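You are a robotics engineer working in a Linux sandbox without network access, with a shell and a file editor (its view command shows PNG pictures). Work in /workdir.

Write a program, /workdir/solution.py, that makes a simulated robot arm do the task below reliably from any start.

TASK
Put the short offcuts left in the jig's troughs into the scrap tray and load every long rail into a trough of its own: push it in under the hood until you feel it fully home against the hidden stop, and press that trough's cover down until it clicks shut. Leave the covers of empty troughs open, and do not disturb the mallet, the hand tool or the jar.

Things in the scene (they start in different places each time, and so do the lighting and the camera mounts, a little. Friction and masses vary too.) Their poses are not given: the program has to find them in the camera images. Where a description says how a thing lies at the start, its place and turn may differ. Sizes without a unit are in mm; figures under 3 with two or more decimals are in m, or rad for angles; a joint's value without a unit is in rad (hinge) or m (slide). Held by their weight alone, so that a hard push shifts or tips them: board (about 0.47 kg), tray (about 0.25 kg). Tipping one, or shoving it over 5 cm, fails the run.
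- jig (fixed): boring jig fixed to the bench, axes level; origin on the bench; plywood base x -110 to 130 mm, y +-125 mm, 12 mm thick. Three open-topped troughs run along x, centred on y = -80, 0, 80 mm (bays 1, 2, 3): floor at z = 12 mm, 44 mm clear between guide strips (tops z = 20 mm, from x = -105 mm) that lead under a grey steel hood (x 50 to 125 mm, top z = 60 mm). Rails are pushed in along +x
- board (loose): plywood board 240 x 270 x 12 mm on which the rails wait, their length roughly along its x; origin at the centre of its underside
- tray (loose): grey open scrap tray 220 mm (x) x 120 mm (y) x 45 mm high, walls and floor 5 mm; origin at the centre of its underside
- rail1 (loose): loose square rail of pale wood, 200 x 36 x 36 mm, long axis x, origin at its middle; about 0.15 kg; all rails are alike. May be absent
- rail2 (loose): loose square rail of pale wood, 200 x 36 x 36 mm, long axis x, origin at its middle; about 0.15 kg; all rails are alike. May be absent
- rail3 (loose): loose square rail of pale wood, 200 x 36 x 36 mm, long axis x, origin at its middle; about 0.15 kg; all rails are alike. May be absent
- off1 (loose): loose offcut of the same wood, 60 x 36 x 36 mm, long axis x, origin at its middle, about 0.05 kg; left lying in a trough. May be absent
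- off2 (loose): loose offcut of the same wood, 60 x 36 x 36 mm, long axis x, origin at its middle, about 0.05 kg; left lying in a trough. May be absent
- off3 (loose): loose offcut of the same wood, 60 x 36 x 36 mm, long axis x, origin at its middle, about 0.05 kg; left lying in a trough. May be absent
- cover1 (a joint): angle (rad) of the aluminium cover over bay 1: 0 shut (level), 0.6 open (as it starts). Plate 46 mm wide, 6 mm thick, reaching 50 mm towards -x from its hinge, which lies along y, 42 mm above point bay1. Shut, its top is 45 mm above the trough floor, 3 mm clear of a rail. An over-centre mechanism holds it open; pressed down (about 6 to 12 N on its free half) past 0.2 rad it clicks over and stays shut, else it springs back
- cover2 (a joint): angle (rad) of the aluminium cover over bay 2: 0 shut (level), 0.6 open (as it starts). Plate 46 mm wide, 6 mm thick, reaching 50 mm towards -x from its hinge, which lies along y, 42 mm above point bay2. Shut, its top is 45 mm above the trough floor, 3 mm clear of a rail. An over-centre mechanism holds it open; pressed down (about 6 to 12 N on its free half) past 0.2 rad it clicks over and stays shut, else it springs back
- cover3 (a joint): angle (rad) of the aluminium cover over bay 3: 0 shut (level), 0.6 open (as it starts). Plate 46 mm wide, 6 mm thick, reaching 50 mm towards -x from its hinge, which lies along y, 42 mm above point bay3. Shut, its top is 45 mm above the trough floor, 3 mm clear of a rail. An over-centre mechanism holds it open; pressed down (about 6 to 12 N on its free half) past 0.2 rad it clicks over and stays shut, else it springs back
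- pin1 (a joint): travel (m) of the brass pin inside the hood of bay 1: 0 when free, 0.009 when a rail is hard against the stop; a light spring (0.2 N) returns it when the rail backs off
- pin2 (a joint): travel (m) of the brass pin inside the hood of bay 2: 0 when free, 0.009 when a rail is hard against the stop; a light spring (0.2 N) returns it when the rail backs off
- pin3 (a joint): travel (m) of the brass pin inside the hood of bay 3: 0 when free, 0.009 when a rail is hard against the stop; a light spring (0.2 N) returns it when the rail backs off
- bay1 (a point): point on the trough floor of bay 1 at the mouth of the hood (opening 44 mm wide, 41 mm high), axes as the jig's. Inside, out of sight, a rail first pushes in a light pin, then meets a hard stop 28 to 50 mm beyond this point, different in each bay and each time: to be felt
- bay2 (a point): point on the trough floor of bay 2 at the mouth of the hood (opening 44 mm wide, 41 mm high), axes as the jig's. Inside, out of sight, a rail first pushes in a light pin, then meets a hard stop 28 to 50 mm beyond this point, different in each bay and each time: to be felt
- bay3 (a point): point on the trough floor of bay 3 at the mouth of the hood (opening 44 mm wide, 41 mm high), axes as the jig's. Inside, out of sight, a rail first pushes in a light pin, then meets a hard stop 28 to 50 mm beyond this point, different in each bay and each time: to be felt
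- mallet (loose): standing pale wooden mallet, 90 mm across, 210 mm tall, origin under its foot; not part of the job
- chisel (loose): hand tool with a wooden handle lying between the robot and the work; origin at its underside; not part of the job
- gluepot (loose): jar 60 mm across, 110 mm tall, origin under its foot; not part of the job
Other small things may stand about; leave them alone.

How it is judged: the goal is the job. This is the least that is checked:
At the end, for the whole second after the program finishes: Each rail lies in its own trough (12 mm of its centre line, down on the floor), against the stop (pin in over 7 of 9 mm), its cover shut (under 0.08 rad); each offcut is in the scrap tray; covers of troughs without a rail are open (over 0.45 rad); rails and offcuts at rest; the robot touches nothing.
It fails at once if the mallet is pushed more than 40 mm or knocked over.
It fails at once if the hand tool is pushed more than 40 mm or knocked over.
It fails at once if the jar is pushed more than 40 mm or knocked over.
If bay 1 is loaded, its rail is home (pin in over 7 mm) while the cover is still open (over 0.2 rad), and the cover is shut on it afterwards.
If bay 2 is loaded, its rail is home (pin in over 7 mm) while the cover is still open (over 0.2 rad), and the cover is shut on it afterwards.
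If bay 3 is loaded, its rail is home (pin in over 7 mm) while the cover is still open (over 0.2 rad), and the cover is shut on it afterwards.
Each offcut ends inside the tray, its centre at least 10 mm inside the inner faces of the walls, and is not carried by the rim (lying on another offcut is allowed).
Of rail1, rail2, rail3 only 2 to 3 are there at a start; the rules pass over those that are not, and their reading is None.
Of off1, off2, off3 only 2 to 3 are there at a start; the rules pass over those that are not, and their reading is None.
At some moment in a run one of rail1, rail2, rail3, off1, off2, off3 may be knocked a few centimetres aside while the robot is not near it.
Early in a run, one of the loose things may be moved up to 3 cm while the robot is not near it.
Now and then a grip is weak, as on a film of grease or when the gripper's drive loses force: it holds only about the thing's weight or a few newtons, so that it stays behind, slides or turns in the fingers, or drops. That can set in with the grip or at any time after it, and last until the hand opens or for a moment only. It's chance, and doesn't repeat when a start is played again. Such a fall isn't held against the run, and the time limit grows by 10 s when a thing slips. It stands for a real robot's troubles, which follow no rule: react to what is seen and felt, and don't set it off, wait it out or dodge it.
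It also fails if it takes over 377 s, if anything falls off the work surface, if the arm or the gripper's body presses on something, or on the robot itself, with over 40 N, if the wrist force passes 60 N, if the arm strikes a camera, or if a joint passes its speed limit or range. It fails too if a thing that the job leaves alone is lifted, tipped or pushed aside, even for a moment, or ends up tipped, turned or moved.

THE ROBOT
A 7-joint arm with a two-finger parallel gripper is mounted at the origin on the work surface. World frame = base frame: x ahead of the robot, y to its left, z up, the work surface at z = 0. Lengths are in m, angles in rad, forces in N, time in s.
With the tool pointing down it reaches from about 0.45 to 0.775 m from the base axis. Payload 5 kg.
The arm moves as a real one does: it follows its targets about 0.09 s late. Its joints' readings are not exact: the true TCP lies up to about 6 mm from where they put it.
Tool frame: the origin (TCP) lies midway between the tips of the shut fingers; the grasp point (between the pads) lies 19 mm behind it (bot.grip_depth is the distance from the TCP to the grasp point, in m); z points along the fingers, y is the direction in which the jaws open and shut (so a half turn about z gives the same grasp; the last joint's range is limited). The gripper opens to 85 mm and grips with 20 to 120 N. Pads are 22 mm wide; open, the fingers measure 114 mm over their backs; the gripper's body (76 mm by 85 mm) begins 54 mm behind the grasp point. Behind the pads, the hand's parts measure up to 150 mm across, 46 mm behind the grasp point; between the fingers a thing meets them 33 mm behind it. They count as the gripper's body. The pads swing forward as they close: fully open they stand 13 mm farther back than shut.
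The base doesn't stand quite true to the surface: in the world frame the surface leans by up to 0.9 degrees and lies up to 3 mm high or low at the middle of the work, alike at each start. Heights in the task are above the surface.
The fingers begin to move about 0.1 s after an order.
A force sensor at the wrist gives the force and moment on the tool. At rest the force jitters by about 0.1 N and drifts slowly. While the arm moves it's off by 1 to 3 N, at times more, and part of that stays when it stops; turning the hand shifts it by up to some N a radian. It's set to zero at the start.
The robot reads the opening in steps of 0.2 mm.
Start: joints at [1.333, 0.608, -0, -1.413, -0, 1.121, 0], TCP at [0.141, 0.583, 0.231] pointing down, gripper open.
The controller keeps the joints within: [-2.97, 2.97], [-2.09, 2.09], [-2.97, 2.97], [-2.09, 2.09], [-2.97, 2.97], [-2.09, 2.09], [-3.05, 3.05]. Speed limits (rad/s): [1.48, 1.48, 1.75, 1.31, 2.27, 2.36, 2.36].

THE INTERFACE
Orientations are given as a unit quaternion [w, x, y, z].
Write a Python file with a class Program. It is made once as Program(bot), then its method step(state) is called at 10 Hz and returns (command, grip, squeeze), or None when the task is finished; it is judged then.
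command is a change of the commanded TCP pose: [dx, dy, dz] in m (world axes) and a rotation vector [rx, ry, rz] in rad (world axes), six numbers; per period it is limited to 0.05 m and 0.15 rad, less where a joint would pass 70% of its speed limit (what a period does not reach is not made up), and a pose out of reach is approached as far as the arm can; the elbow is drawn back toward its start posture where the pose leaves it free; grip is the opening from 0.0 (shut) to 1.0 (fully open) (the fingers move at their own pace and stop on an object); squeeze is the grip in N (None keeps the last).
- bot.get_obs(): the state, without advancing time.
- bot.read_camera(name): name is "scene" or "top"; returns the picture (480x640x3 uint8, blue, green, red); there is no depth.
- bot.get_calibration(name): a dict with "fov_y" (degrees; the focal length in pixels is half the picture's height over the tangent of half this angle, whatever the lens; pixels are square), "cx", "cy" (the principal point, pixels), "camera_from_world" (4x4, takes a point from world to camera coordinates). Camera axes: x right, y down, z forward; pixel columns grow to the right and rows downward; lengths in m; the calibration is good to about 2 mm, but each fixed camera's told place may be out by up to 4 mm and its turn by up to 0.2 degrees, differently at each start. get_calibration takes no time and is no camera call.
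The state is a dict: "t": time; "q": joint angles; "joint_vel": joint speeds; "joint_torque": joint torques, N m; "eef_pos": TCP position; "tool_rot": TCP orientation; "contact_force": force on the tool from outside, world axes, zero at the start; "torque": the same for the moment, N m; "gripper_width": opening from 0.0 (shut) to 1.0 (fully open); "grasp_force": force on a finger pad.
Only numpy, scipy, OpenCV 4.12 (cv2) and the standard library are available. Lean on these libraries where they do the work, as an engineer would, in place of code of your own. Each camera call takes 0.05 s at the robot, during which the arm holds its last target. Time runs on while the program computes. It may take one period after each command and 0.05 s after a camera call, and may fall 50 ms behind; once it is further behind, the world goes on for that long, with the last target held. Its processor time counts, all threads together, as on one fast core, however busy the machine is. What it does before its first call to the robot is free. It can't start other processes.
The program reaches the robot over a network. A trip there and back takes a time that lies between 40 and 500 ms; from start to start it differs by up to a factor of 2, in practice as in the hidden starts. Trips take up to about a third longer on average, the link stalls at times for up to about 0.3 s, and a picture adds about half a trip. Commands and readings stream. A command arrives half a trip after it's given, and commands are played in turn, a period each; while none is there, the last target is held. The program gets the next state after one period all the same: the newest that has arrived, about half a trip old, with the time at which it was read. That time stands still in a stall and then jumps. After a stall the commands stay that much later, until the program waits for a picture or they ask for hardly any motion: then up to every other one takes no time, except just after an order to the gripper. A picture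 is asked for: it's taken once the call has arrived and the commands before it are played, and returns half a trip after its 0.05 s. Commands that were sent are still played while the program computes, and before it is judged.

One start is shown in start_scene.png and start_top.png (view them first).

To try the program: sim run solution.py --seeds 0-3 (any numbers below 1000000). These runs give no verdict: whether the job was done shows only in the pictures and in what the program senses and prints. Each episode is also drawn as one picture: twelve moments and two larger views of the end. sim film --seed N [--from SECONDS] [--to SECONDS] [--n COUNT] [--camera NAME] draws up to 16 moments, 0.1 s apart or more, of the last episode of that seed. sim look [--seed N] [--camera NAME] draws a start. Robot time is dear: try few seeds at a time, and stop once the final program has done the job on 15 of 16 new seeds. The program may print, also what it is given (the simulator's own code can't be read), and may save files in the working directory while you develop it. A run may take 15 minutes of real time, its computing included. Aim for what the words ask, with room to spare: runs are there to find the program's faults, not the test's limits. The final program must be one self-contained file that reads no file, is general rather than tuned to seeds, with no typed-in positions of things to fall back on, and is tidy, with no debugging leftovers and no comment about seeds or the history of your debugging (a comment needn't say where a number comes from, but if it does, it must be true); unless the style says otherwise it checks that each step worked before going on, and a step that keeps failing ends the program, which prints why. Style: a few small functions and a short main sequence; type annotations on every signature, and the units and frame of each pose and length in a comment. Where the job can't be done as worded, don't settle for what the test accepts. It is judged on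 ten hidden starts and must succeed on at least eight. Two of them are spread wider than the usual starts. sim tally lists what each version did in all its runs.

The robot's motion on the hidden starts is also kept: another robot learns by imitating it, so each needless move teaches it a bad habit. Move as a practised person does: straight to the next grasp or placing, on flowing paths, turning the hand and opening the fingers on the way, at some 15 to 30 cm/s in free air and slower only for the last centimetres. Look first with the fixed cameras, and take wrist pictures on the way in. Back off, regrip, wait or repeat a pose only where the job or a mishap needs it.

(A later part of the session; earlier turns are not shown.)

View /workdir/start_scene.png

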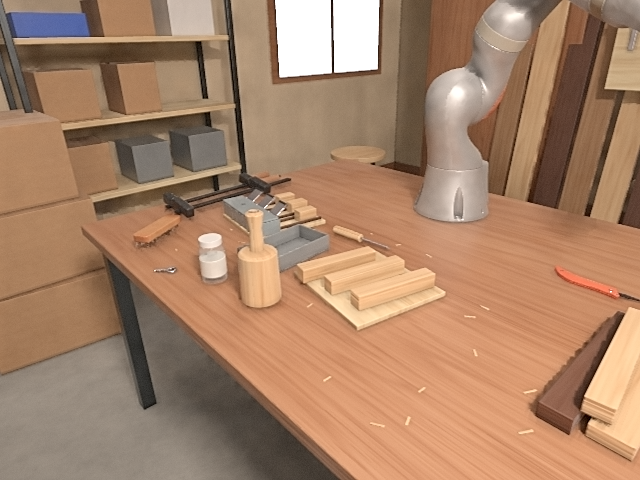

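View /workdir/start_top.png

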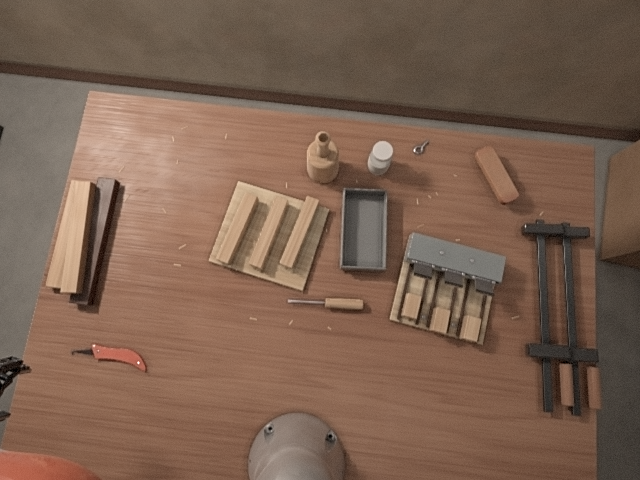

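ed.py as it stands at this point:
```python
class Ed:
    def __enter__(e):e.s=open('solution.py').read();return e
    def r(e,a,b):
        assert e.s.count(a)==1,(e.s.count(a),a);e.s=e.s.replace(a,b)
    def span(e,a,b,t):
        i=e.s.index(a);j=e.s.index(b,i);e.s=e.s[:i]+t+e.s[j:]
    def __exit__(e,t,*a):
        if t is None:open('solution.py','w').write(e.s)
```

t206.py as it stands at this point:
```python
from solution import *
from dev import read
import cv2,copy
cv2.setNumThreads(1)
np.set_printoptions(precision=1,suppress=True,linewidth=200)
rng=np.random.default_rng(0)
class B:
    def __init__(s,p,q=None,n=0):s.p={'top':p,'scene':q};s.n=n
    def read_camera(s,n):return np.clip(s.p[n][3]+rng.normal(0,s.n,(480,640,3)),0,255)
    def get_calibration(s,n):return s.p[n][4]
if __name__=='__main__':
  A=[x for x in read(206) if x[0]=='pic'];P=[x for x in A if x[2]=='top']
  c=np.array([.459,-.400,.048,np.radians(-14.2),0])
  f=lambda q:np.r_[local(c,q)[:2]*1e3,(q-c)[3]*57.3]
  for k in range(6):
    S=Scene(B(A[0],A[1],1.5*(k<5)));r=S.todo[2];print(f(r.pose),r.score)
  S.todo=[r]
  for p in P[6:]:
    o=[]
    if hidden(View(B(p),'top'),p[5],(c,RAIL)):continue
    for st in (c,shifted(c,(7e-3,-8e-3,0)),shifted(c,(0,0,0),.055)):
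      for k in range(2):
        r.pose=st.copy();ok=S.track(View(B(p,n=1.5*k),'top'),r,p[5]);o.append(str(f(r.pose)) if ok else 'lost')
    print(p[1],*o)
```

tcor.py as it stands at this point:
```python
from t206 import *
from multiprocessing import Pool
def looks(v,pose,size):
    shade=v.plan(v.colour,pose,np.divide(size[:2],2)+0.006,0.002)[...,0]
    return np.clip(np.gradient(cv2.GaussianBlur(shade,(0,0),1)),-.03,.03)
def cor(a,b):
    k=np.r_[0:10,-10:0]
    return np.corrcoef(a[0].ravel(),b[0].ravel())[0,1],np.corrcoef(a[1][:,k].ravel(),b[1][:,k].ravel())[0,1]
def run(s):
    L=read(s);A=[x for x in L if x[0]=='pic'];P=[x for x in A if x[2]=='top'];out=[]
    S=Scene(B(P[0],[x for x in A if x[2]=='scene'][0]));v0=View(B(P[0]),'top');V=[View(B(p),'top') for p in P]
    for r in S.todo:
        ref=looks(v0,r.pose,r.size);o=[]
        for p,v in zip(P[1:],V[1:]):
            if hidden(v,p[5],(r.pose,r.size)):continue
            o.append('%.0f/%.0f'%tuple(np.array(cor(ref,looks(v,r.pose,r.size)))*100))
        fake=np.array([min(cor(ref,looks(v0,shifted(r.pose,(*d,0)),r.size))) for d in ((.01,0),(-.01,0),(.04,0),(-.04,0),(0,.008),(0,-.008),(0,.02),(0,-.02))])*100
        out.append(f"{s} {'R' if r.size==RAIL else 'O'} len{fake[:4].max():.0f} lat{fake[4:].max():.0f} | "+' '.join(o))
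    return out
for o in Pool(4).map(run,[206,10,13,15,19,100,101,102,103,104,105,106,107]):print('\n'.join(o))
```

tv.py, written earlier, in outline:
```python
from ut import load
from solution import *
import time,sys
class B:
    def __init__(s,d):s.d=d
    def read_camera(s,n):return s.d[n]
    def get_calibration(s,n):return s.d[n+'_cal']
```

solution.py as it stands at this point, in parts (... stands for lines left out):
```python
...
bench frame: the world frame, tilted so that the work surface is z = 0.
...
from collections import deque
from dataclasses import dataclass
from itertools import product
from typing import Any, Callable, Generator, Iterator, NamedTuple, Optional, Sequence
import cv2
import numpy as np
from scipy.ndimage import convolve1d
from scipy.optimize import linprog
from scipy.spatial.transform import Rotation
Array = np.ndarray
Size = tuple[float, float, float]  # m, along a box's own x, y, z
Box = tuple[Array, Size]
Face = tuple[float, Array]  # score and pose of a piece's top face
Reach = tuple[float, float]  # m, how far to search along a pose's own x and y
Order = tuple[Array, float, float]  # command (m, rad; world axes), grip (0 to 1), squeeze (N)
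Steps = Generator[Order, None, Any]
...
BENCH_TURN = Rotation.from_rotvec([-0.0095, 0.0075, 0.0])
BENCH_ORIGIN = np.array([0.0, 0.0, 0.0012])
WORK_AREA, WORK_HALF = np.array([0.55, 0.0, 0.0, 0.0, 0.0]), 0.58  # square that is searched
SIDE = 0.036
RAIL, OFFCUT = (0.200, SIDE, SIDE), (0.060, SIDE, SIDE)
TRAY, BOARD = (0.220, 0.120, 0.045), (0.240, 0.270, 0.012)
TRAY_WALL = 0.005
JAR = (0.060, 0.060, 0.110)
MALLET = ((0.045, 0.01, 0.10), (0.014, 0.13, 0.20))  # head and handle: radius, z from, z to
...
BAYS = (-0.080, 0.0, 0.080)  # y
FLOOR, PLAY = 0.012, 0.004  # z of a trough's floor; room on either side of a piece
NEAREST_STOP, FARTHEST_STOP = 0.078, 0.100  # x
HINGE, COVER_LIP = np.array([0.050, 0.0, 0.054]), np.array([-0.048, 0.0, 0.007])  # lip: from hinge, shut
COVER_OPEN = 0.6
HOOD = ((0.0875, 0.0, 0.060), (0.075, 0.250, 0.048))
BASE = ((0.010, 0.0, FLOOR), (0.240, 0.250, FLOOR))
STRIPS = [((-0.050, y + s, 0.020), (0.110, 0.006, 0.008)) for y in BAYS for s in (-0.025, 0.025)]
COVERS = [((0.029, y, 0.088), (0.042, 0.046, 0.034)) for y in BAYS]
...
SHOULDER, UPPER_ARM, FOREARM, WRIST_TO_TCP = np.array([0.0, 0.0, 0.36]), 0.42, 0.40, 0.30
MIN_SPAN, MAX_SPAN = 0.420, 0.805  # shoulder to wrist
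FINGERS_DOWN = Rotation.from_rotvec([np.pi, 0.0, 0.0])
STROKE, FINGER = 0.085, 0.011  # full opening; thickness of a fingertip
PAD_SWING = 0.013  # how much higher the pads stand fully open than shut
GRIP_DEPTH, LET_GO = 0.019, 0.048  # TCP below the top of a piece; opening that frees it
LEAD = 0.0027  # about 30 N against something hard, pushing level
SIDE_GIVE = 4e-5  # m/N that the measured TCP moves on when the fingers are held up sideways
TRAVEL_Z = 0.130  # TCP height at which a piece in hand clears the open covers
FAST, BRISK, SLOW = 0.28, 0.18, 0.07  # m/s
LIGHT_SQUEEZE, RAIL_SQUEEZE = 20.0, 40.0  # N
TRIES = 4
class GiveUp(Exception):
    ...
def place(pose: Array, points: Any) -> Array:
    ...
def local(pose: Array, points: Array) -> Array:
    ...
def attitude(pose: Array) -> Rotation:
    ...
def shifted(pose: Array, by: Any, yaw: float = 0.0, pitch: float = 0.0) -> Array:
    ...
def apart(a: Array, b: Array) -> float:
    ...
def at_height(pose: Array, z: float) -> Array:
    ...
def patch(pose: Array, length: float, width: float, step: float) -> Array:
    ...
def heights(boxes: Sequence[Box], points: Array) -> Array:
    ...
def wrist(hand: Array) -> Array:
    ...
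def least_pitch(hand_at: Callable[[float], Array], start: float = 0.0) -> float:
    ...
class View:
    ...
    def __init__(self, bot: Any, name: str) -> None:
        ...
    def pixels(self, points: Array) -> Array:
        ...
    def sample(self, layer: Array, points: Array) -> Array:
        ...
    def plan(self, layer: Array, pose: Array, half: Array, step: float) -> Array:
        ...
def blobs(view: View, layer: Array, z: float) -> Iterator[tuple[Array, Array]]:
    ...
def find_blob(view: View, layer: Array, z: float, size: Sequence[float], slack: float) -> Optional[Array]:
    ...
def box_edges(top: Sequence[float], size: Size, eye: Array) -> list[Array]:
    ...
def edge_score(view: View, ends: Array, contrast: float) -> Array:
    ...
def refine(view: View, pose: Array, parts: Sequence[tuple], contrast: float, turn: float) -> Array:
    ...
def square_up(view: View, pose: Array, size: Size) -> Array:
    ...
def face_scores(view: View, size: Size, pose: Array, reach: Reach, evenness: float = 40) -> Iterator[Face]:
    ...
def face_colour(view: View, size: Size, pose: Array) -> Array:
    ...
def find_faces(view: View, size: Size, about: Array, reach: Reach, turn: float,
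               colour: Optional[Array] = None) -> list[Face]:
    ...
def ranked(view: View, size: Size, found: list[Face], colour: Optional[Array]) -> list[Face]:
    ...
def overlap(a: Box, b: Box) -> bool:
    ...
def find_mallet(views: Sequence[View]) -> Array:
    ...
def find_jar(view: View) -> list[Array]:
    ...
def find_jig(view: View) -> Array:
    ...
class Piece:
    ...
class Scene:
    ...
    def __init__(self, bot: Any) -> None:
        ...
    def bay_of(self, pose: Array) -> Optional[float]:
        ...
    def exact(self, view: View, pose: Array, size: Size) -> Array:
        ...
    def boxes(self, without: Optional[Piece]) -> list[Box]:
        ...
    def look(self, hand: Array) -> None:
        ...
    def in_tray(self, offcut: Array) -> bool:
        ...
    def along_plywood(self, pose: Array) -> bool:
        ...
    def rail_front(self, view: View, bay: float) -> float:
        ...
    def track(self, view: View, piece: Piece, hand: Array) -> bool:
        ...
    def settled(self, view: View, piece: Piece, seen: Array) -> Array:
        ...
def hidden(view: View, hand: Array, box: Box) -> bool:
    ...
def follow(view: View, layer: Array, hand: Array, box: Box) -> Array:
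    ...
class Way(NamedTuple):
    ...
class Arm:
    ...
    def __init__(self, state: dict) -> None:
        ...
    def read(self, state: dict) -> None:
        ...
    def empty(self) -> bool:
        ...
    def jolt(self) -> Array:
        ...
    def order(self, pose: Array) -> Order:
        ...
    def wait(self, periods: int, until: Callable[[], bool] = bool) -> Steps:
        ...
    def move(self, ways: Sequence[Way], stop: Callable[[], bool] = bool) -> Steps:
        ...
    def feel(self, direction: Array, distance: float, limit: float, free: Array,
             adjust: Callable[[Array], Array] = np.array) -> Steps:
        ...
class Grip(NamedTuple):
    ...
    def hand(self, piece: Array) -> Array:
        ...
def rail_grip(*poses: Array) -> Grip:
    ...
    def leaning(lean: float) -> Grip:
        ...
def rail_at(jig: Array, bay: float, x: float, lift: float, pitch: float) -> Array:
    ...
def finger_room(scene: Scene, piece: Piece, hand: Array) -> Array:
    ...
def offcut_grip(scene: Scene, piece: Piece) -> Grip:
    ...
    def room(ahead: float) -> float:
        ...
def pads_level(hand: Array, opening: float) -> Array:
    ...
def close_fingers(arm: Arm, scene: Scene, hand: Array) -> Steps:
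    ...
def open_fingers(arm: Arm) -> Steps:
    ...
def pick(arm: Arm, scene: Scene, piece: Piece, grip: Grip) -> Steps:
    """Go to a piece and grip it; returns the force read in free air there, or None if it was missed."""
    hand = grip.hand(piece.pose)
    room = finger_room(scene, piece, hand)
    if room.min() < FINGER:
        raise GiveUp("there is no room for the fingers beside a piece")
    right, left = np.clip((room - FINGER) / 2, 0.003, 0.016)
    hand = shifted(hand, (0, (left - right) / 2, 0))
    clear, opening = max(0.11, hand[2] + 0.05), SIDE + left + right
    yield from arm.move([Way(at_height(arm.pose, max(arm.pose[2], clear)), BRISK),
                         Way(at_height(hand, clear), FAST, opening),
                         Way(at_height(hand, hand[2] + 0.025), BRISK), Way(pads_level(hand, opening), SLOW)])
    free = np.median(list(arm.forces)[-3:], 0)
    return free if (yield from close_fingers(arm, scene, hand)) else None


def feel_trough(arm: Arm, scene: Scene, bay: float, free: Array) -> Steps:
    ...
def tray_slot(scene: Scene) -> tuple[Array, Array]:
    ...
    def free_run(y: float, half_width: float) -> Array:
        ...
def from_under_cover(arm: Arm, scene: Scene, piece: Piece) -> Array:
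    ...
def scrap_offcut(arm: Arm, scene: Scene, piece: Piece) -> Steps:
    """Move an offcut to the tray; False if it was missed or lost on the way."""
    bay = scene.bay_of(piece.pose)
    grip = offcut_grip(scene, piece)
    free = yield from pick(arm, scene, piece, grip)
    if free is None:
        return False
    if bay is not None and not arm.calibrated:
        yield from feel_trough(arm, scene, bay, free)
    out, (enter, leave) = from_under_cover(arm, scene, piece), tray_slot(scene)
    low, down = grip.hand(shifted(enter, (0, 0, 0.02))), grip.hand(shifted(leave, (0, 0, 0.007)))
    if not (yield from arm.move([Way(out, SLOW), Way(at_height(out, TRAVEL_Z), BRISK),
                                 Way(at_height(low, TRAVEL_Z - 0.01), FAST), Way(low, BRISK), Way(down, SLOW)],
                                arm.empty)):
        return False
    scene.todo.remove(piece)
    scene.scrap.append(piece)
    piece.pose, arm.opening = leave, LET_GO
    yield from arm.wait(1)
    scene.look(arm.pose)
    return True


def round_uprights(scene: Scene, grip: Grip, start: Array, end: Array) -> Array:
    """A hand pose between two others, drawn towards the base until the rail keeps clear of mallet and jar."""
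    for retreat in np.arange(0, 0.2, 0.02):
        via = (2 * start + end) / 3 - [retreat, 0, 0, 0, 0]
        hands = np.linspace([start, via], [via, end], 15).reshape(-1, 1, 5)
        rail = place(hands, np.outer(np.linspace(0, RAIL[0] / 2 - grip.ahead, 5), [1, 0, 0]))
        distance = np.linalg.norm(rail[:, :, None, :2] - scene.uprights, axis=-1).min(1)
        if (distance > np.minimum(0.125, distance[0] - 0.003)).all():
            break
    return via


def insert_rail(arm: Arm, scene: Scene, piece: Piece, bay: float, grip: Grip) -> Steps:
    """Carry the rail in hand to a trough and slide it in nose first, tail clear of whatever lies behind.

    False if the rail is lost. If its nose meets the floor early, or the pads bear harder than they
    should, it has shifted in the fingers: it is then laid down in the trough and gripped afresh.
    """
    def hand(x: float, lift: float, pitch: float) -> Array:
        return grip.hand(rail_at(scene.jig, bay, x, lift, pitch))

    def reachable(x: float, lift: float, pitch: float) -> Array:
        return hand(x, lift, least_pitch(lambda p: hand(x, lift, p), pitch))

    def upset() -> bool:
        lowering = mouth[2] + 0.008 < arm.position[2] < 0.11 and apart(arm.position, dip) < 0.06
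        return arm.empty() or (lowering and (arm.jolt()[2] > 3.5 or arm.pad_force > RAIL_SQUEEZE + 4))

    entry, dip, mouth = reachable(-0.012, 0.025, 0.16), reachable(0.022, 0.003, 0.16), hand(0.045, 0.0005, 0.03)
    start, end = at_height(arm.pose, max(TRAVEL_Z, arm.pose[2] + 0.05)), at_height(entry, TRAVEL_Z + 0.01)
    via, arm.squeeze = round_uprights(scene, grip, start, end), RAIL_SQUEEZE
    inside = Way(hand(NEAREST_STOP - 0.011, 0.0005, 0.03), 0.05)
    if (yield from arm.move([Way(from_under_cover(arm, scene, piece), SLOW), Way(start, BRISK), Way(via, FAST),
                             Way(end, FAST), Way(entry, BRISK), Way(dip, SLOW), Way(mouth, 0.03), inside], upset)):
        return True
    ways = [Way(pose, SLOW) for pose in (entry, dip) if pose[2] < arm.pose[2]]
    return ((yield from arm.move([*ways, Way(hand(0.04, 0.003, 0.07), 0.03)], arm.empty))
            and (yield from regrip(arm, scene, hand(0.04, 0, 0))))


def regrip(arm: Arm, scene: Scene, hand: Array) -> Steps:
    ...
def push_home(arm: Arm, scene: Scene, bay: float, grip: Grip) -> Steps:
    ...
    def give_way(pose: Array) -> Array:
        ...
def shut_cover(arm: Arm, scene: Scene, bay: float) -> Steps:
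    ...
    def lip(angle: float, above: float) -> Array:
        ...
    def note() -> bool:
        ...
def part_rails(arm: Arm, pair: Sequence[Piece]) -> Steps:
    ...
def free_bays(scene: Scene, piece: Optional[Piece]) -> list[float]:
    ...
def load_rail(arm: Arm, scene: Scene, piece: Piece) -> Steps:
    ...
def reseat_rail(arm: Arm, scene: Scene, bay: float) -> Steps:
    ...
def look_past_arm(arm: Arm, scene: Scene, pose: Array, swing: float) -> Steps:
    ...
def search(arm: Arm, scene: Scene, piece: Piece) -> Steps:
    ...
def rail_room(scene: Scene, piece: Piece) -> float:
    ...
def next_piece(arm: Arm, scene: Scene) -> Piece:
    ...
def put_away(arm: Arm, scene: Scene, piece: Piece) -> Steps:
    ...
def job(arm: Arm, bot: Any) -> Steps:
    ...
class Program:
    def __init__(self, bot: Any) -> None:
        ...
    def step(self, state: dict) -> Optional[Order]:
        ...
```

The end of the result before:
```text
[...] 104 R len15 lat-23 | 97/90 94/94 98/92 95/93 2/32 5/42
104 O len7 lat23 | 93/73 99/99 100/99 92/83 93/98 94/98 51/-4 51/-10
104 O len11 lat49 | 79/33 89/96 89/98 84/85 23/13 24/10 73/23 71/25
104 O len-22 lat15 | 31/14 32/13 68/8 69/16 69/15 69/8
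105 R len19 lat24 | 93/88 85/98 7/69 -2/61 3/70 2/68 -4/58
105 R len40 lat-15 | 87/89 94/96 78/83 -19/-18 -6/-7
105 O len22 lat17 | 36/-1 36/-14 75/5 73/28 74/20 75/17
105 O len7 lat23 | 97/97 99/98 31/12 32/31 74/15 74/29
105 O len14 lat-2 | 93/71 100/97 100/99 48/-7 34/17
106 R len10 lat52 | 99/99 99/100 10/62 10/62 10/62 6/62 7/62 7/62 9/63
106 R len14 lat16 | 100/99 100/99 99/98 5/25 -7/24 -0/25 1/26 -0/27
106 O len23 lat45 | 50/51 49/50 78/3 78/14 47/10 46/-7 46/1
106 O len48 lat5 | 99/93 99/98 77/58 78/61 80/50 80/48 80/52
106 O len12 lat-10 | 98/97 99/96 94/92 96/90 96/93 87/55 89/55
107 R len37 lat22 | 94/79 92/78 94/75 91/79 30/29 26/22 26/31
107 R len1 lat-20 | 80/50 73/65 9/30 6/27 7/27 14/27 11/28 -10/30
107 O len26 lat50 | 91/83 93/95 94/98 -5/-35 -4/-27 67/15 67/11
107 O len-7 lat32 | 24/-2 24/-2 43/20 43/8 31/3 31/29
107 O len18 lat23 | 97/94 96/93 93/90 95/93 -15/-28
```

```bash
cd /workdir && cp solution.py v13.py && cat > e.py <<'E'
from ed import Ed
with Ed() as e:
    e.r('''def overlap(a: Box''','''def unchanged(before: View, now: View, box: Box) -> bool:
    """Whether a box's sides, grain and ends show in the same places in two pictures, whatever the soft shadows."""
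    half = np.divide(box[1][:2], 2) + 0.006
    shades = [cv2.GaussianBlur(view.plan(view.colour, box[0], half, 0.002), (0, 0), 1)[..., 0] for view in (before, now)]
    across, along = np.clip(np.gradient(shades, axis=(1, 2)), -0.03, 0.03)
    return all(np.corrcoef(edges.reshape(2, -1))[0, 1] > 0.65 for edges in (across, along[..., np.r_[-10:10]]))


def overlap(a: Box''')
    e.r('''    colour: Array
    attempts''','''    colour: Array
    found_in: Optional[View] = None  # the picture that its pose was last taken from
    attempts''')
    e.r("score, face_colour(view, size, pose))","score, face_colour(view, size, pose), view)")
    e.r('''        # In the arm's shadow''','''        if piece.found_in and not piece.astray and unchanged(piece.found_in, view, (piece.pose, piece.size)):
            return True
        # In the arm's shadow''')
    e.r("piece.pose = self.settled(view, piece, pose)","piece.pose, piece.found_in = self.settled(view, piece, pose), view")
    e.r("piece.pose, arm.opening = leave, LET_GO","piece.pose, piece.found_in, arm.opening = leave, None, LET_GO")
    e.r("gaps = np.arange(0.004, 0.05, 0.002)","gaps = np.arange(0.004, 0.058, 0.002)")
    e.r("0.003, 0.016)","0.003, 0.022 if piece.size == RAIL else 0.016)")
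    e.r("lowering = mouth[2] + 0.008 <","lowering = mouth[2] + 0.005 <")
    e.r("hand(0.045, 0.0005, 0.03)\n","hand(0.042, 0.0005, 0.11)\n")
    e.r("    inside = Way(hand(NEAREST_STOP - 0.011, 0.0005, 0.03), 0.05)\n","    inside = [Way(hand(NEAREST_STOP - gap, 0.0005, pitch), 0.04) for gap, pitch in ((0.015, 0.10), (0.011, 0.03))]\n")
    e.r("Way(mouth, 0.03), inside]","Way(mouth, 0.03), *inside]")
    e.r("slide it in nose first, tail clear of whatever lies behind.","slide its nose under the hood before lowering its tail.")
    e.r('''    False if the rail is lost. If its nose meets the floor early, or the pads bear harder than they
    should, it has shifted in the fingers: it is then laid down in the trough and gripped afresh.''','''    That keeps the tail above a tool lying behind the jig. False if the rail is lost.
    If its nose meets the floor early, or the pads bear harder than they should, it has shifted
    in the fingers: it is then laid down in the trough and gripped afresh.''')
E
python3 e.py && python3 - <<'E'
from t206 import *
A=[x for x in read(103) if x[0]=='pic'];P=[x for x in A if x[2]=='top'];S=Scene(B(A[0],A[1]));r=S.todo[1]
print([(round(p[1]),unchanged(r.found_in,View(B(p),'top'),(r.pose,RAIL))) for p in P if not hidden(View(B(p),'top'),p[5],(r.pose,RAIL))],P[-1][1])
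E
python3 dev.py 209; sim tally | tail -2; python3 dev.py rows 209 60 68
```

```text
[(0, True), (6, True), (10, True), (30, True), (34, True), (49, True), (69, True)] 69.425

seed 209: ran (74.05 s, 0.12 s of it while the program computed)
  peaks : {'wrist_N': 24.02, 'joint_speed': 0.61}
    Done: 3 offcuts in the tray, 3 rails home under shut covers.
seed 209 drawn, picture: /workdir/pics/film_90_209.png
1 run
      5.5 MOVED tray [-15.5   9.6   0.    0.1   0. ]
      8.0 < feel_trough None bias [0.6 3.8 0. ]
      14.7 MOVED tray [-6.  -0.2  0.  -0.9  0. ]
      24.0 < push_home None 83
      46.8 < push_home None 89
      67.7 < push_home None 86
version 15, devsol.py: 1 runs, on seeds 209; peak wrist force 24 N, highest fall 2 mm, largest shift of a thing to be left alone 0 mm
The program as it stands hasn't run.
60.08 [-98.6 173.2 136.9] 0.110 [-58.4 268.1 133.7] F [ 1.1 -0.1 -1.8] Ty -0.04 w35.1 40
60.17 [-109.4  147.4  137.8] 0.124 [-67.4 246.6 134.4] F [ 1.2  0.7 -1.7] Ty -0.07 w35.1 40
60.28 [-119.8  122.6  137.9] 0.137 [-80.1 216.5 135.4] F [ 0.2 -0.0 -2.2] Ty -0.07 w35.1 40
60.38 [-128.5  101.9  135.0] 0.148 [-90.0 192.8 136.2] F [ 0.2 -0.4 -0.8] Ty -0.10 w35.1 40
60.48 [-134.2   88.1  127.1] 0.156 [-100.8  167.0  137.1] F [-0.9  0.1 -1.9] Ty -0.12 w35.1 40
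60.58 [-137.0   81.6  113.8] 0.159 [-111.5  141.5  137.7] F [ 1.7 -0.0 -3.0] Ty -0.14 w35.1 40
60.68 [-137.2   80.0   98.1] 0.160 [-122.1  116.1  136.7] F [ 0.4 -0.2 -1.6] Ty -0.14 w35.1 40
60.75 [-135.5   80.0   84.1] 0.160 [-127.6  103.2  134.2] F [ 0.4 -1.1 -0.8] Ty -0.14 w35.1 40
60.86 [-132.1   80.0   74.3] 0.160 [-133.8   88.6  125.4] F [ 0.1 -1.9  0.1] Ty -0.13 w35.1 40
60.98 [-127.2   80.0   68.2] 0.160 [-136.7   81.4  108.7] F [ 0.6  0.2 -1.2] Ty -0.15 w35.1 40
61.07 [-121.5   80.0   64.0] 0.160 [-136.6   80.2   96.2] F [ 0.4 -0.6 -1.8] Ty -0.16 w35.1 40
61.17 [-115.6   80.0   60.2] 0.160 [-134.7   80.0   82.2] F [ 0.5  0.3 -2.2] Ty -0.17 w35.1 40
61.24 [-110.0   80.0   56.7] 0.159 [-132.4   80.0   75.8] F [-0.1 -0.1 -2.9] Ty -0.17 w35.1 40
61.38 [-105.2   80.0   53.7] 0.157 [-125.9   80.0   67.4] F [ 0.4  0.3 -2.2] Ty -0.18 w35.1 40
61.48 [-101.4   80.0   51.5] 0.152 [-120.2   80.0   63.2] F [ 0.3 -0.1 -1.5] Ty -0.17 w35.1 40
61.58 [-98.3  80.0  49.9] 0.145 [-114.4   80.0   59.4] F [ 0.9  0.2 -1.4] Ty -0.21 w35.1 40
61.67 [-95.6  80.0  48.6] 0.138 [-109.0   80.0   56.0] F [ 1.5  0.1 -1.8] Ty -0.20 w35.1 40
61.77 [-92.9  80.0  47.3] 0.131 [-104.5   80.0   53.2] F [ 0.7 -0.6 -1.6] Ty -0.20 w35.1 40
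61.88 [-90.2  80.0  46.0] 0.123 [-100.5   80.0   51.0] F [ 0.2  0.1 -2.0] Ty -0.18 w35.1 40
61.98 [-87.3  80.0  44.9] 0.117 [-97.6  80.0  49.5] F [ 0.3  0.4 -2.6] Ty -0.17 w35.1 40
62.08 [-84.1  80.0  44.0] 0.112 [-95.1  80.0  48.3] F [ 0.2  0.3 -2.0] Ty -0.15 w35.1 40
62.17 [-80.5  80.0  43.5] 0.108 [-92.6  80.0  47.1] F [ 0.5 -0.2 -1.8] Ty -0.13 w35.1 40
62.27 [-76.6  80.0  43.1] 0.106 [-89.8  80.0  45.8] F [ 0.6  0.7 -1.8] Ty -0.13 w35.1 40
62.37 [-72.6  80.0  42.9] 0.104 [-86.9  80.0  44.8] F [ 0.6 -0.1 -1.9] Ty -0.12 w35.1 40
62.48 [-68.9  80.0  42.3] 0.099 [-83.3  80.0  43.9] F [ 0.0 -0.4 -1.5] Ty -0.12 w35.1 40
62.58 [-66.0  80.0  40.7] 0.087 [-79.3  80.0  43.3] F [ 0.2 -0.0 -1.8] Ty -0.11 w35.1 40
62.67 [-64.0  80.0  38.4] 0.069 [-75.7  80.0  43.0] F [ 0.1 -0.1 -1.6] Ty -0.11 w35.1 40
62.77 [-63.1  80.0  35.9] 0.050 [-71.8  80.0  42.7] F [ 0.4 -0.0 -1.8] Ty -0.13 w35.1 40
62.88 [-62.6  80.0  34.2] 0.036 [-68.3  80.0  41.8] F [ 0.7 -0.3 -2.1] Ty -0.10 w35.1 40
62.98 [-62.5  80.0  33.5] 0.031 [-65.7  80.0  40.0] F [ 1.1 -0.3 -1.2] Ty -0.10 w35.1 40
63.07 [-62.4  80.0  33.4] 0.030 [-64.0  80.0  37.9] F [ 0.7 -0.2 -2.3] Ty -0.04 w35.1 40
63.2 < insert_rail True
63.2 > push_home
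63.17 [-61.5  80.0  33.2] 0.028 [-63.1  80.0  35.5] F [ 0.5 -0.1 -2.4] Ty -0.01 w35.1 40
63.28 [-60.6  80.0  33.0] 0.027 [-62.7  80.0  34.0] F [ 0.3 -0.4 -2.0] Ty 0.02 w35.1 40
63.31 [-60.0  80.0  32.8] 0.025 [-62.7  80.0  33.8] F [ 0.4 -0.3 -2.2] Ty 0.01 w35.1 40
63.48 [-59.5  80.0  32.6] 0.024 [-62.2  80.0  33.3] F [ 0.2  0.2 -1.9] Ty 0.01 w35.1 40
63.58 [-58.6  80.0  32.4] 0.022 [-61.3  80.0  33.1] F [ 0.7  0.3 -1.2] Ty 0.01 w35.1 40
63.68 [-57.8  80.0  32.2] 0.021 [-60.5  80.0  32.9] F [ 0.4  0.0 -1.8] Ty 0.01 w35.1 40
63.76 [-57.4  80.0  32.0] 0.019 [-60.1  80.0  32.8] F [ 0.5 -0.1 -1.7] Ty 0.01 w35.1 40
63.86 [-56.8  80.0  31.8] 0.018 [-59.5  80.0  32.6] F [ 0.2 -0.0 -2.1] Ty 0.02 w35.1 40
63.97 [-55.9  80.0  31.6] 0.016 [-58.6  80.0  32.3] F [ 0.5  0.3 -2.3] Ty 0.03 w35.1 40
64.03 [-55.4  80.0  31.4] 0.015 [-58.1  80.0  32.2] F [ 0.7 -0.2 -2.0] Ty 0.03 w35.1 40
64.03 [-55.4  80.0  31.2] 0.013 [-58.1  80.0  32.2] F [ 0.7 -0.2 -2.0] Ty 0.03 w35.1 40
64.26 [-54.5  80.0  31.1] 0.012 [-57.0  80.0  31.8] F [ 0.6  0.0 -2.0] Ty 0.02 w35.1 40
64.37 [-54.2  80.0  30.9] 0.010 [-56.9  80.0  31.8] F [ 0.3 -0.1 -1.6] Ty 0.04 w35.1 40
64.47 [-53.6  80.0  30.7] 0.009 [-56.3  80.0  31.7] F [-0.1 -0.3 -1.8] Ty 0.02 w35.1 40
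64.58 [-52.9  80.0  30.5] 0.007 [-55.6  80.0  31.5] F [ 0.9 -0.2 -2.3] Ty 0.01 w35.1 40
64.67 [-52.7  80.0  30.5] 0.007 [-55.4  80.0  31.3] F [ 0.1 -0.1 -1.7] Ty 0.06 w35.1 40
64.78 [-52.1  80.0  30.5] 0.007 [-54.8  80.0  31.1] F [ 0.3 -0.3 -1.7] Ty 0.03 w35.1 40
64.88 [-51.6  80.0  30.5] 0.007 [-54.3  80.0  30.9] F [-0.2  0.0 -2.1] Ty 0.05 w35.1 40
64.97 [-51.1  80.0  30.5] 0.007 [-53.8  80.0  30.7] F [-0.1 -0.4 -1.9] Ty 0.03 w35.1 40
65.04 [-50.7  80.0  30.5] 0.007 [-53.4  80.0  30.5] F [ 0.2 -0.2 -2.5] Ty 0.04 w35.1 40
65.18 [-50.1  80.0  30.5] 0.007 [-52.8  80.0  30.4] F [-0.2 -0.2 -2.0] Ty 0.08 w35.1 40
65.28 [-49.6  80.0  30.5] 0.007 [-52.3  80.0  30.4] F [ 0.2 -0.2 -2.4] Ty 0.07 w35.1 40
65.36 [-49.2  80.0  30.5] 0.007 [-51.9  80.0  30.4] F [-0.2  0.2 -2.1] Ty 0.05 w35.1 40
65.45 [-48.8  80.0  30.5] 0.007 [-51.5  80.0  30.4] F [ 0.1  0.3 -2.1] Ty 0.04 w35.1 40
65.58 [-48.1  80.0  30.5] 0.007 [-50.8  80.0  30.4] F [ 0.1  0.2 -1.8] Ty 0.06 w35.1 40
65.67 [-47.7  80.0  30.5] 0.007 [-50.4  80.0  30.4] F [ 0.1  0.1 -1.6] Ty 0.06 w35.1 40
65.78 [-47.1  80.0  30.5] 0.007 [-49.8  80.0  30.4] F [ 0.2 -0.0 -1.5] Ty 0.04 w35.1 40
65.88 [-46.7  80.0  30.5] 0.007 [-49.4  80.0  30.4] F [ 0.1 -0.3 -2.2] Ty 0.07 w35.1 40
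65.97 [-46.3  80.0  30.5] 0.007 [-49.0  80.0  30.4] F [-0.2  0.4 -2.0] Ty 0.08 w35.1 40
66.08 [-45.7  80.0  30.5] 0.007 [-48.4  80.0  30.4] F [ 0.3  0.2 -1.7] Ty 0.07 w35.1 40
66.18 [-45.1  80.0  30.5] 0.007 [-47.8  80.0  30.4] F [ 0.0 -0.1 -1.6] Ty 0.07 w35.1 40
66.27 [-44.7  80.0  30.5] 0.007 [-47.4  80.0  30.4] F [-0.2 -0.1 -2.1] Ty 0.08 w35.1 40
66.38 [-44.2  80.0  30.5] 0.007 [-46.9  80.0  30.4] F [ 0.1  0.0 -1.9] Ty 0.05 w35.1 40
66.46 [-43.9  80.0  30.5] 0.007 [-46.6  80.0  30.4] F [ 0.1 -0.4 -1.6] Ty 0.08 w35.1 40
66.57 [-43.3  80.0  30.5] 0.007 [-46.0  80.0  30.4] F [ 0.2  0.1 -1.8] Ty 0.07 w35.1 40
66.66 [-42.8  80.0  30.5] 0.007 [-45.5  80.0  30.4] F [ 0.2 -0.2 -1.6] Ty 0.07 w35.1 40
66.78 [-42.2  80.0  30.5] 0.007 [-44.9  80.0  30.4] F [ 0.2 -0.3 -2.0] Ty 0.08 w35.1 40
66.88 [-41.7  80.0  30.5] 0.007 [-44.4  80.0  30.4] F [ 0.2 -0.2 -1.8] Ty 0.07 w35.1 40
66.97 [-41.4  80.0  30.5] 0.007 [-44.1  80.0  30.4] F [-1.2 -0.2 -1.8] Ty 0.34 w35.1 40
67.08 [-41.3  80.0  30.5] 0.007 [-44.0  80.0  30.3] F [-6.0 -0.7 -1.6] Ty 1.25 w35.1 40
67.17 [-41.2  80.0  30.5] 0.007 [-43.9  80.0  30.2] F [-9.8 -0.6 -0.7] Ty 1.94 w35.1 40
67.28 [-43.8  80.0  30.5] 0.007 [-43.8  79.9  30.1] F [-14.8  -1.2  -0.1] Ty 2.93 w35.1 40
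67.38 [-43.8  80.0  30.5] 0.007 [-43.7  79.9  30.0] F [-18.2  -1.6   0.4] Ty 3.58 w35.1 40
67.43 [-43.8  80.0  30.5] 0.007 [-43.7  79.9  29.9] F [-20.3  -1.6   0.7] Ty 3.90 w35.1 40
67.43 [-43.8  80.0  30.5] 0.007 [-43.7  79.9  29.9] F [-20.3  -1.6   0.7] Ty 3.90 w35.1 40
67.7 < push_home None 86
67.7 > shut_cover
67.67 [-43.8  80.0  32.3] 0.007 [-44.1  80.0  30.2] F [-4.5  0.2 -0.8] Ty 0.86 w35.1 40
67.78 [-43.8  80.0  38.6] 0.007 [-44.1  80.0  30.4] F [-0.8  0.1 -0.6] Ty 0.01 w36.5 0
67.88 [-43.8  80.0  50.3] 0.007 [-43.8  80.0  30.5] F [0.3 0.2 0.2] Ty -0.01 w47.7 0
67.97 [-43.8  80.0  66.5] 0.007 [-43.8  80.0  30.5] F [0.2 0.1 0.1] Ty -0.02 w47.9 0
```

```bash
cd /workdir && python3 - <<'E'
from t206 import *
L=read(103)
A=[x for x in L if x[0]=='pic'];P=[x for x in A if x[2]=='top'];S=Scene(B(A[0],A[1]));r=S.todo[1]
print([x[1] for x in L if x[0]=='ev' and ('INIT' in x[1] or 'MOVED' in x[1])],[p.pose*1e3 for p in S.todo])
T=[View(B(p),'top').plan(p[3],r.pose,np.array([.16,.06]),.0005)[:,:640] for p in (P[0],P[-1])]
cv2.imwrite('a.png',np.vstack([np.hstack(T),np.hstack([P[0][3],P[-1][3]])]))
E
```

View /workdir/a.png

```text
['0.0 INIT jig [ 472.3 -316.8    0.     6.4    0. ] R[474.4 288.5  48.   23.5   0. ]0.56 R[403.6 377.   48.   26.1   0. ]0.52 R[490.8 196.   48.   25.2   0. ]0.38 O[ 418.6 -322.8   48.     6.4    0. ]0.60 O[ 397.8 -244.6   48.     6.4    0. ]0.55', '30.3 MOVED O[ 621.8 -112.5   41.     0.1    0. ] [  7.2 -37.2   0.    0.9   0. ] astray False False'] [array([474.4, 288.5,  48. , 410.1,   0. ]), array([403.6, 377. ,  48. , 455.2,   0. ]), array([490.8, 196. ,  48. , 439.5,   0. ]), array([ 418.6, -322.8,   48. ,  111.5,    0. ]), array([ 397.8, -244.6,   48. ,  111.5,    0. ])]
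```

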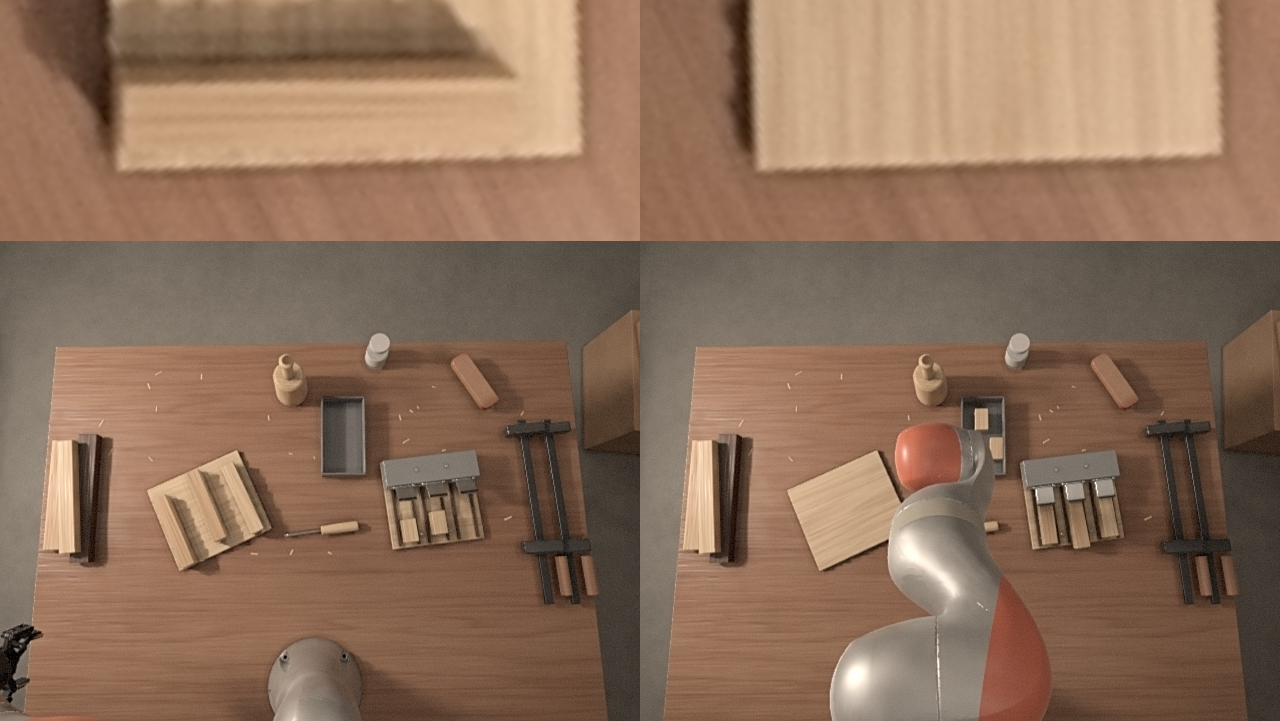

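```bash
cd /workdir && python3 - <<'E'
s=open('tcor.py').read()
a=s.index("    k=np.r_");b=s.index("def run")
s=s[:a]+'''    ac,al=np.stack([a,b],1)
    c=[np.corrcoef(e.reshape(2,-1))[0,1] for e in (ac[:,:12],ac[:,-12:],al[...,:10],al[...,-10:])]
    return min(c),np.mean(c)
'''+s[b:]
open('tcor.py','w').write(s)
E
python3 tcor.py
```

```text
206 R len7 lat-2 | 72/84 96/98 69/81 92/97 66/78 85/95 -58/15 -3/34 -3/35 1/34 5/36
206 R len-22 lat-6 | 61/83 94/97 -46/-2 -53/1 -31/-12 -31/-11 -25/-8 -25/-11 -30/-10 -24/-9
206 R len-25 lat8 | 50/79 72/90 76/85 94/97 37/73 94/97 85/92 30/71 84/92 -5/29
206 O len4 lat-20 | 76/83 85/94 84/94 91/96 84/94 83/94 83/94 85/94 -28/16 6/27
206 O len2 lat-31 | -21/22 0/36 -5/34 -7/32 -7/32 -29/28 -1/34 -8/33 28/42 12/39 -5/36 11/39 33/44
206 O len-2 lat-13 | 96/98 85/94 84/95 85/95 85/95 -20/9 -28/10 -24/11 -20/13 -22/23 -14/22 8/28
10 R len13 lat20 | 84/94 93/97 70/84 89/96 78/91 48/81 89/96 80/91 76/92 -2/32 -13/33
10 R len-15 lat-5 | 80/92 89/97 83/91 92/96 86/94 26/75 91/96 -8/22 -7/23 -10/19 -3/30
10 R len-1 lat-22 | 86/93 92/97 34/67 -25/-1 -12/-0 -10/-4 -14/5 -30/-6 -11/-4 -4/2 -13/-4
10 O len24 lat-18 | 82/89 98/99 98/99 98/99 77/85 51/81 60/73 92/96 -34/-15 -24/27
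10 O len-12 lat-15 | 70/84 68/89 68/91 69/91 69/91 34/72 -10/5 11/18 -5/16 -3/31 6/33 13/35
10 O len7 lat-11 | -33/2 -32/10 -33/6 -34/5 -4/46 32/47 3/42 -3/37 -3/38
13 R len-8 lat-22 | 99/99 98/99 99/99 99/99 99/99 95/98 -12/3
13 R len15 lat1 | 99/99 96/96 -3/24 -4/23 -3/24 -6/16
13 O len-16 lat-9 | 97/98 89/94 67/79 3/36 -13/33
13 O len-12 lat24 | 24/52 36/66 -21/43 -20/43 7/51 35/47
15 R len-13 lat-14 | 97/98 97/98 95/97 98/98
15 R len-26 lat-7 | 98/99 97/98 97/98 92/95 -66/20
15 R len11 lat-21 | 95/98 91/95 -2/15 -0/21 -9/14 1/20
15 O len28 lat-2 | 93/96 92/96 -46/19 -40/14
15 O len-27 lat-21 | -36/-2 -40/-3 -49/0 -29/9
19 R len-22 lat-3 | 96/98 94/97 9/26 8/28 -11/18
19 R len-4 lat-2 | 85/94 52/80 85/94 -9/24 -5/7
19 R len-1 lat-17 | 96/98 -2/66 97/98 97/99
19 O len6 lat12 | 77/85 47/64 36/64 18/44
19 O len-20 lat-11 | -0/38 -3/39 -15/37 -16/39 -22/33 -31/26
100 R len-8 lat-3 | 47/77 86/91 52/78 53/76 90/92 51/79 93/97 69/85 -5/18
100 R len-12 lat-29 | 50/70 60/76 -8/22 -5/19 -9/16 -7/17 -15/17 -11/20
100 R len-26 lat-16 | 66/74 80/85 57/75 74/82 81/88 76/84 80/91 -6/22 -11/27
100 O len3 lat-8 | 27/54 88/94 84/89 55/78 -19/14 -20/4 -41/-8
100 O len-29 lat-7 | 3/28 2/30 -50/12 3/30 4/27 3/29 12/42 0/40
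101 R len-19 lat-32 | 99/99 94/98 99/99 94/97 -2/25 -13/23
101 R len26 lat1 | 98/99 98/98 14/38 13/39 -20/10
101 O len34 lat21 | 99/99 91/95 -42/20 -44/6 -28/27 -18/33
101 O len-11 lat32 | 12/45 14/33 -15/38 -8/9 11/36
102 R len44 lat8 | 98/99 88/93 96/98 89/93 -36/-11
102 R len11 lat-22 | 98/99 23/70 -5/35 -2/29
102 O len31 lat-18 | 70/84 99/100 -24/24 7/25 10/25 -7/27
102 O len-4 lat-19 | 29/50 29/51 1/45 -4/38 -28/24
103 R len-10 lat-12 | 99/99 97/98 97/99 97/98 -3/29 -36/27
103 R len-9 lat17 | 98/99 98/99 98/99 99/99 98/99 -9/53
103 R len17 lat1 | 99/99 -2/68 -4/15 -2/19 -33/-0 -12/6 -19/3
103 O len-13 lat17 | 10/40 1/38 7/45 1/45 17/30 6/32
103 O len-10 lat13 | 50/73 -32/-7 -25/5 20/38
104 R len-0 lat-5 | 83/94 93/96 3/18 -5/18 2/19 4/17 -3/20
104 R len9 lat-33 | 86/94 86/93 88/95 90/94 -5/18 -14/19
104 O len-14 lat-28 | 54/81 97/98 99/99 76/83 86/94 87/96 -9/18 -17/14
104 O len0 lat-7 | 53/59 76/91 76/93 69/81 -2/14 -16/12 5/42 14/39
104 O len-32 lat-20 | 14/24 13/27 -4/36 10/42 10/41 -1/36
105 R len-3 lat21 | 72/88 79/90 -7/34 -13/16 -9/32 -4/32 -13/13
105 R len18 lat-17 | 71/84 88/93 54/77 -24/-15 -18/-8
105 O len13 lat-31 | -20/26 -28/18 -17/37 22/48 6/45 8/44
105 O len-10 lat-29 | 95/97 97/98 -12/15 1/28 5/36 20/43
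105 O len-12 lat-14 | 73/81 96/98 99/99 -39/12 -23/16
106 R len-12 lat40 | 98/99 98/99 -9/22 -10/21 -13/22 -11/20 -14/20 -16/19 -11/21
106 R len16 lat-21 | 99/99 99/99 97/99 0/10 -11/6 -4/9 -6/8 -8/6
106 O len-12 lat25 | -52/28 -47/29 -38/34 -16/40 14/34 -31/21 -8/27
106 O len38 lat-12 | 78/93 97/98 51/67 55/69 11/48 8/47 27/51
106 O len-2 lat-5 | 96/96 93/96 82/90 85/90 84/92 -3/55 -19/54
107 R len-10 lat-25 | 63/86 61/84 53/84 65/85 -30/22 -38/24 -29/16
107 R len-9 lat-13 | 49/67 51/68 -14/20 -10/17 -18/15 0/19 -1/21 -7/14
107 O len-9 lat7 | 67/83 82/92 84/94 -42/-11 -34/-7 19/40 19/38
107 O len-32 lat5 | -25/21 -24/21 -35/18 -32/12 -34/5 -40/17
107 O len15 lat-23 | 91/94 89/93 86/89 89/92 -45/-25
```

```bash
cd /workdir && cat > e.py <<'E'
s=open('solution.py').read()
def r(a,b):
    global s
    assert s.count(a)==1,a
    s=s.replace(a,b)
r('''    return all(np.corrcoef(edges.reshape(2, -1))[0, 1] > 0.65 for edges in (across, along[..., np.r_[-10:10]]))
''','''    sides, ends = (across[:, :12], across[:, -12:]), (along[..., :10], along[..., -10:])
    likeness = [np.corrcoef(edges.reshape(2, -1))[0, 1] for edges in sides + ends]
    return min(likeness) > 0.25 and np.mean(likeness) > 0.7
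''')
r('''    shades = [cv2.GaussianBlur(view.plan(view.colour, box[0], half, 0.002), (0, 0), 1)[..., 0] for view in (before, now)]''','''    shades = [cv2.GaussianBlur(v.plan(v.colour, box[0], half, 0.002), (0, 0), 1)[..., 0] for v in (before, now)]''')
a=s.index('def round_uprights');b=s.index('def insert_rail')
s=s[:a]+s[b:]
r('def pick(','''def round_uprights(scene: Scene, start: Array, end: Array, nose: float = 0.0) -> Array:
    """A hand pose between two others: in line, or drawn towards the base to keep clear of mallet and jar.

    nose is how far the piece in hand reaches ahead of the TCP.
    """
    def merit(via: Array) -> float:
        hands = np.linspace([start, via], [via, end], 20).reshape(-1, 1, 5)
        swept = place(hands, np.outer(np.linspace(0, nose, 5), [1, 0, 0])).reshape(-1, 1, 3)
        clearance = np.linalg.norm(swept[..., :2] - scene.uprights, axis=-1).min(0)
        return np.minimum(clearance, 0.125).sum() - 0.2 * (apart(start, via) + apart(via, end))

    return max((start + share * (end - start) - [retreat, 0, 0, 0, 0]
                for retreat in np.arange(0, 0.2, 0.025) for share in (0.15, 0.35, 0.65, 0.85)), key=merit)


def pick(''')
r('''    yield from arm.move([Way(at_height(arm.pose, max(arm.pose[2], clear)), BRISK),
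                         Way(at_height(hand, clear), FAST, opening),
''','''    start, end = at_height(arm.pose, max(arm.pose[2], clear)), at_height(hand, clear)
    yield from arm.move([Way(start, BRISK), Way(round_uprights(scene, start, end), FAST, opening), Way(end, FAST),
''')
r('''    if not (yield from arm.move([Way(out, SLOW), Way(at_height(out, TRAVEL_Z), BRISK),
                                 Way(at_height(low, TRAVEL_Z - 0.01), FAST), Way(low, BRISK), Way(down, SLOW)],
                                arm.empty)):
''','''    start, end = at_height(out, TRAVEL_Z), at_height(low, TRAVEL_Z - 0.01)
    if not (yield from arm.move([Way(out, SLOW), Way(start, BRISK), Way(round_uprights(scene, start, end), FAST),
                                 Way(end, FAST), Way(low, BRISK), Way(down, SLOW)], arm.empty)):
''')
r("Way(round_uprights(scene, start, end), FAST, opening), Way(end, FAST),\n                         Way(at_height(hand, hand[2] + 0.025), BRISK), Way(pads_level(hand, opening), SLOW)])",
  "*(Way(p, FAST, opening) for p in (round_uprights(scene, start, end), end)),\n                         Way(at_height(hand, hand[2] + 0.025), BRISK), Way(pads_level(hand, opening), SLOW)])")
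r("round_uprights(scene, grip, start, end), RAIL_SQUEEZE","round_uprights(scene, start, end, RAIL[0] / 2 - grip.ahead), RAIL_SQUEEZE")
open('solution.py','w').write(s)
E
python3 e.py; awk 'length>120' solution.py; python3 - <<'E'
from tv import *
for i in range(24):
    S=Scene(B(load(i)));o=[]
    sl=[shifted(S.tray,(x,0,0)) for x in(-.07,.06)];t=time.process_time();n=0
    for p in S.todo:
        legs=[(p.pose,q,0) for q in sl] if p.size==OFFCUT else [(q,p.pose,0) for q in sl]+[(shifted(p.pose,(-.03,0,0)),shifted(S.jig,(-.135,0,0)),.13)]
        for a,b,nose in legs:
            v=round_uprights(S,a,b,nose);n+=1;o.append(round(1e3*(apart(a,v)+apart(v,b)-apart(a,b))))
    print(i,len(S.uprights),o,round((time.process_time()-t)/n*1e3))
E
python3 dev.py 203,206; sim tally | tail -2
```

```text
0 2 [0, 0, 0, 0, 0, 0, 0, 0, 0, 0, 0, 0, 0, 0, 2] 4
1 2 [0, 0, 0, 0, 0, 0, 0, 0, 0, 0] 4
2 2 [0, 0, 0, 0, 0, 0, 0, 0, 0, 0] 4
3 2 [0, 0, 0, 0, 0, 0, 0, 0, 0, 0, 0, 0, 0] 4
4 2 [0, 0, 0, 0, 0, 0, 0, 0, 0, 0, 0, 0, 0] 4
5 1 [0, 0, 0, 0, 0, 0, 0, 0, 0, 0] 4
6 2 [0, 0, 0, 0, 0, 3, 0, 0, 0, 0, 0, 0, 0, 0, 0] 4
7 2 [0, 0, 0, 0, 0, 0, 0, 0, 0, 0, 0, 0, 0, 0, 0] 4
8 2 [0, 0, 0, 0, 0, 0, 0, 0, 0, 0, 0, 0, 0] 4
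9 2 [0, 0, 0, 0, 0, 0, 0, 0, 8, 0, 0, 0, 0] 4
10 3 [0, 2, 0, 0, 0, 0, 0, 0, 0, 0, 0, 0, 0, 0, 0] 3
11 2 [0, 0, 0, 0, 0, 0, 0, 0, 0, 0, 0, 0, 0] 5
12 2 [0, 0, 0, 0, 0, 0, 0, 0, 0, 0, 0, 0, 0, 0, 0] 4
13 2 [0, 0, 0, 0, 0, 0, 0, 0, 0, 0] 4
14 2 [0, 0, 0, 0, 0, 0, 0, 0, 2, 0, 0, 0, 0, 0, 0] 4
15 2 [0, 0, 0, 0, 0, 0, 0, 0, 0, 0, 0, 0, 0] 4
16 3 [0, 0, 0, 0, 0, 0, 0, 0, 0, 0, 0, 0] 3
17 2 [0, 0, 0, 0, 0, 0, 0, 0, 0, 0, 0, 0, 0, 0, 0] 5
18 2 [0, 0, 0, 0, 0, 0, 0, 0, 0, 0, 0, 0, 0, 0, 0] 5
19 2 [0, 0, 0, 0, 0, 0, 0, 0, 0, 0, 0, 0, 0] 4
20 2 [0, 0, 6, 0, 0, 0, 0, 0, 0, 0, 0, 0, 0, 0, 0] 4
21 2 [0, 0, 0, 0, 0, 0, 0, 0, 0, 0, 0, 0, 0, 0, 0] 4
22 2 [0, 0, 0, 0, 0, 0, 0, 0, 0, 0] 4
23 3 [0, 0, 0, 0, 0, 0, 0, 0, 0, 0, 0, 0, 0, 0, 0] 5

seed 203: ran (55.73 s, 0.12 s of it while the program computed)
  peaks : {'wrist_N': 28.49, 'joint_speed': 0.61}
    Done: 2 offcuts in the tray, 2 rails home under shut covers.
      4.6 < feel_trough None bias [-0.3 -4.8  0. ]
      23.3 < push_home None 85
      28.6 MOVED O[573.8   3.5  41.    4.7   0. ] [-27.9  -1.1   0.    2.5   0. ] astray False False
      49.0 < push_home None 103
seed 206: ran (74.27 s, 0.12 s of it while the program computed)
  peaks : {'wrist_N': 29.47, 'joint_speed': 0.61}
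    Done: 3 offcuts in the tray, 3 rails home under shut covers.
seed 203 drawn, picture: /workdir/pics/film_92_203.png
seed 206 drawn, picture: /workdir/pics/film_92_206.png
2 run
      5.8 < feel_trough None bias [0.1 1.6 0. ]
      12.6 MOVED O[601.1  64.4  41.    2.1   0. ] [ 0.2  8.6  0.  -2.   0. ] astray False False
      23.3 < push_home None 91
      36.1 MOVED O[665.2  69.   41.    1.6   0. ] [ 2.4  8.9  0.  -2.4  0. ] astray False False
      45.9 < push_home None 85
      67.7 < push_home None 76
      72.5 MOVED O[709.7  67.3  73.2   0.5  41.4] [-22.1  -4.5  32.2  -2.3  41.1] astray False False
version 16, devsol.py: 2 runs, on seeds 203,206; peak wrist force 30 N, highest fall 3 mm, largest shift of a thing to be left alone 0 mm
The program as it stands hasn't run.
```

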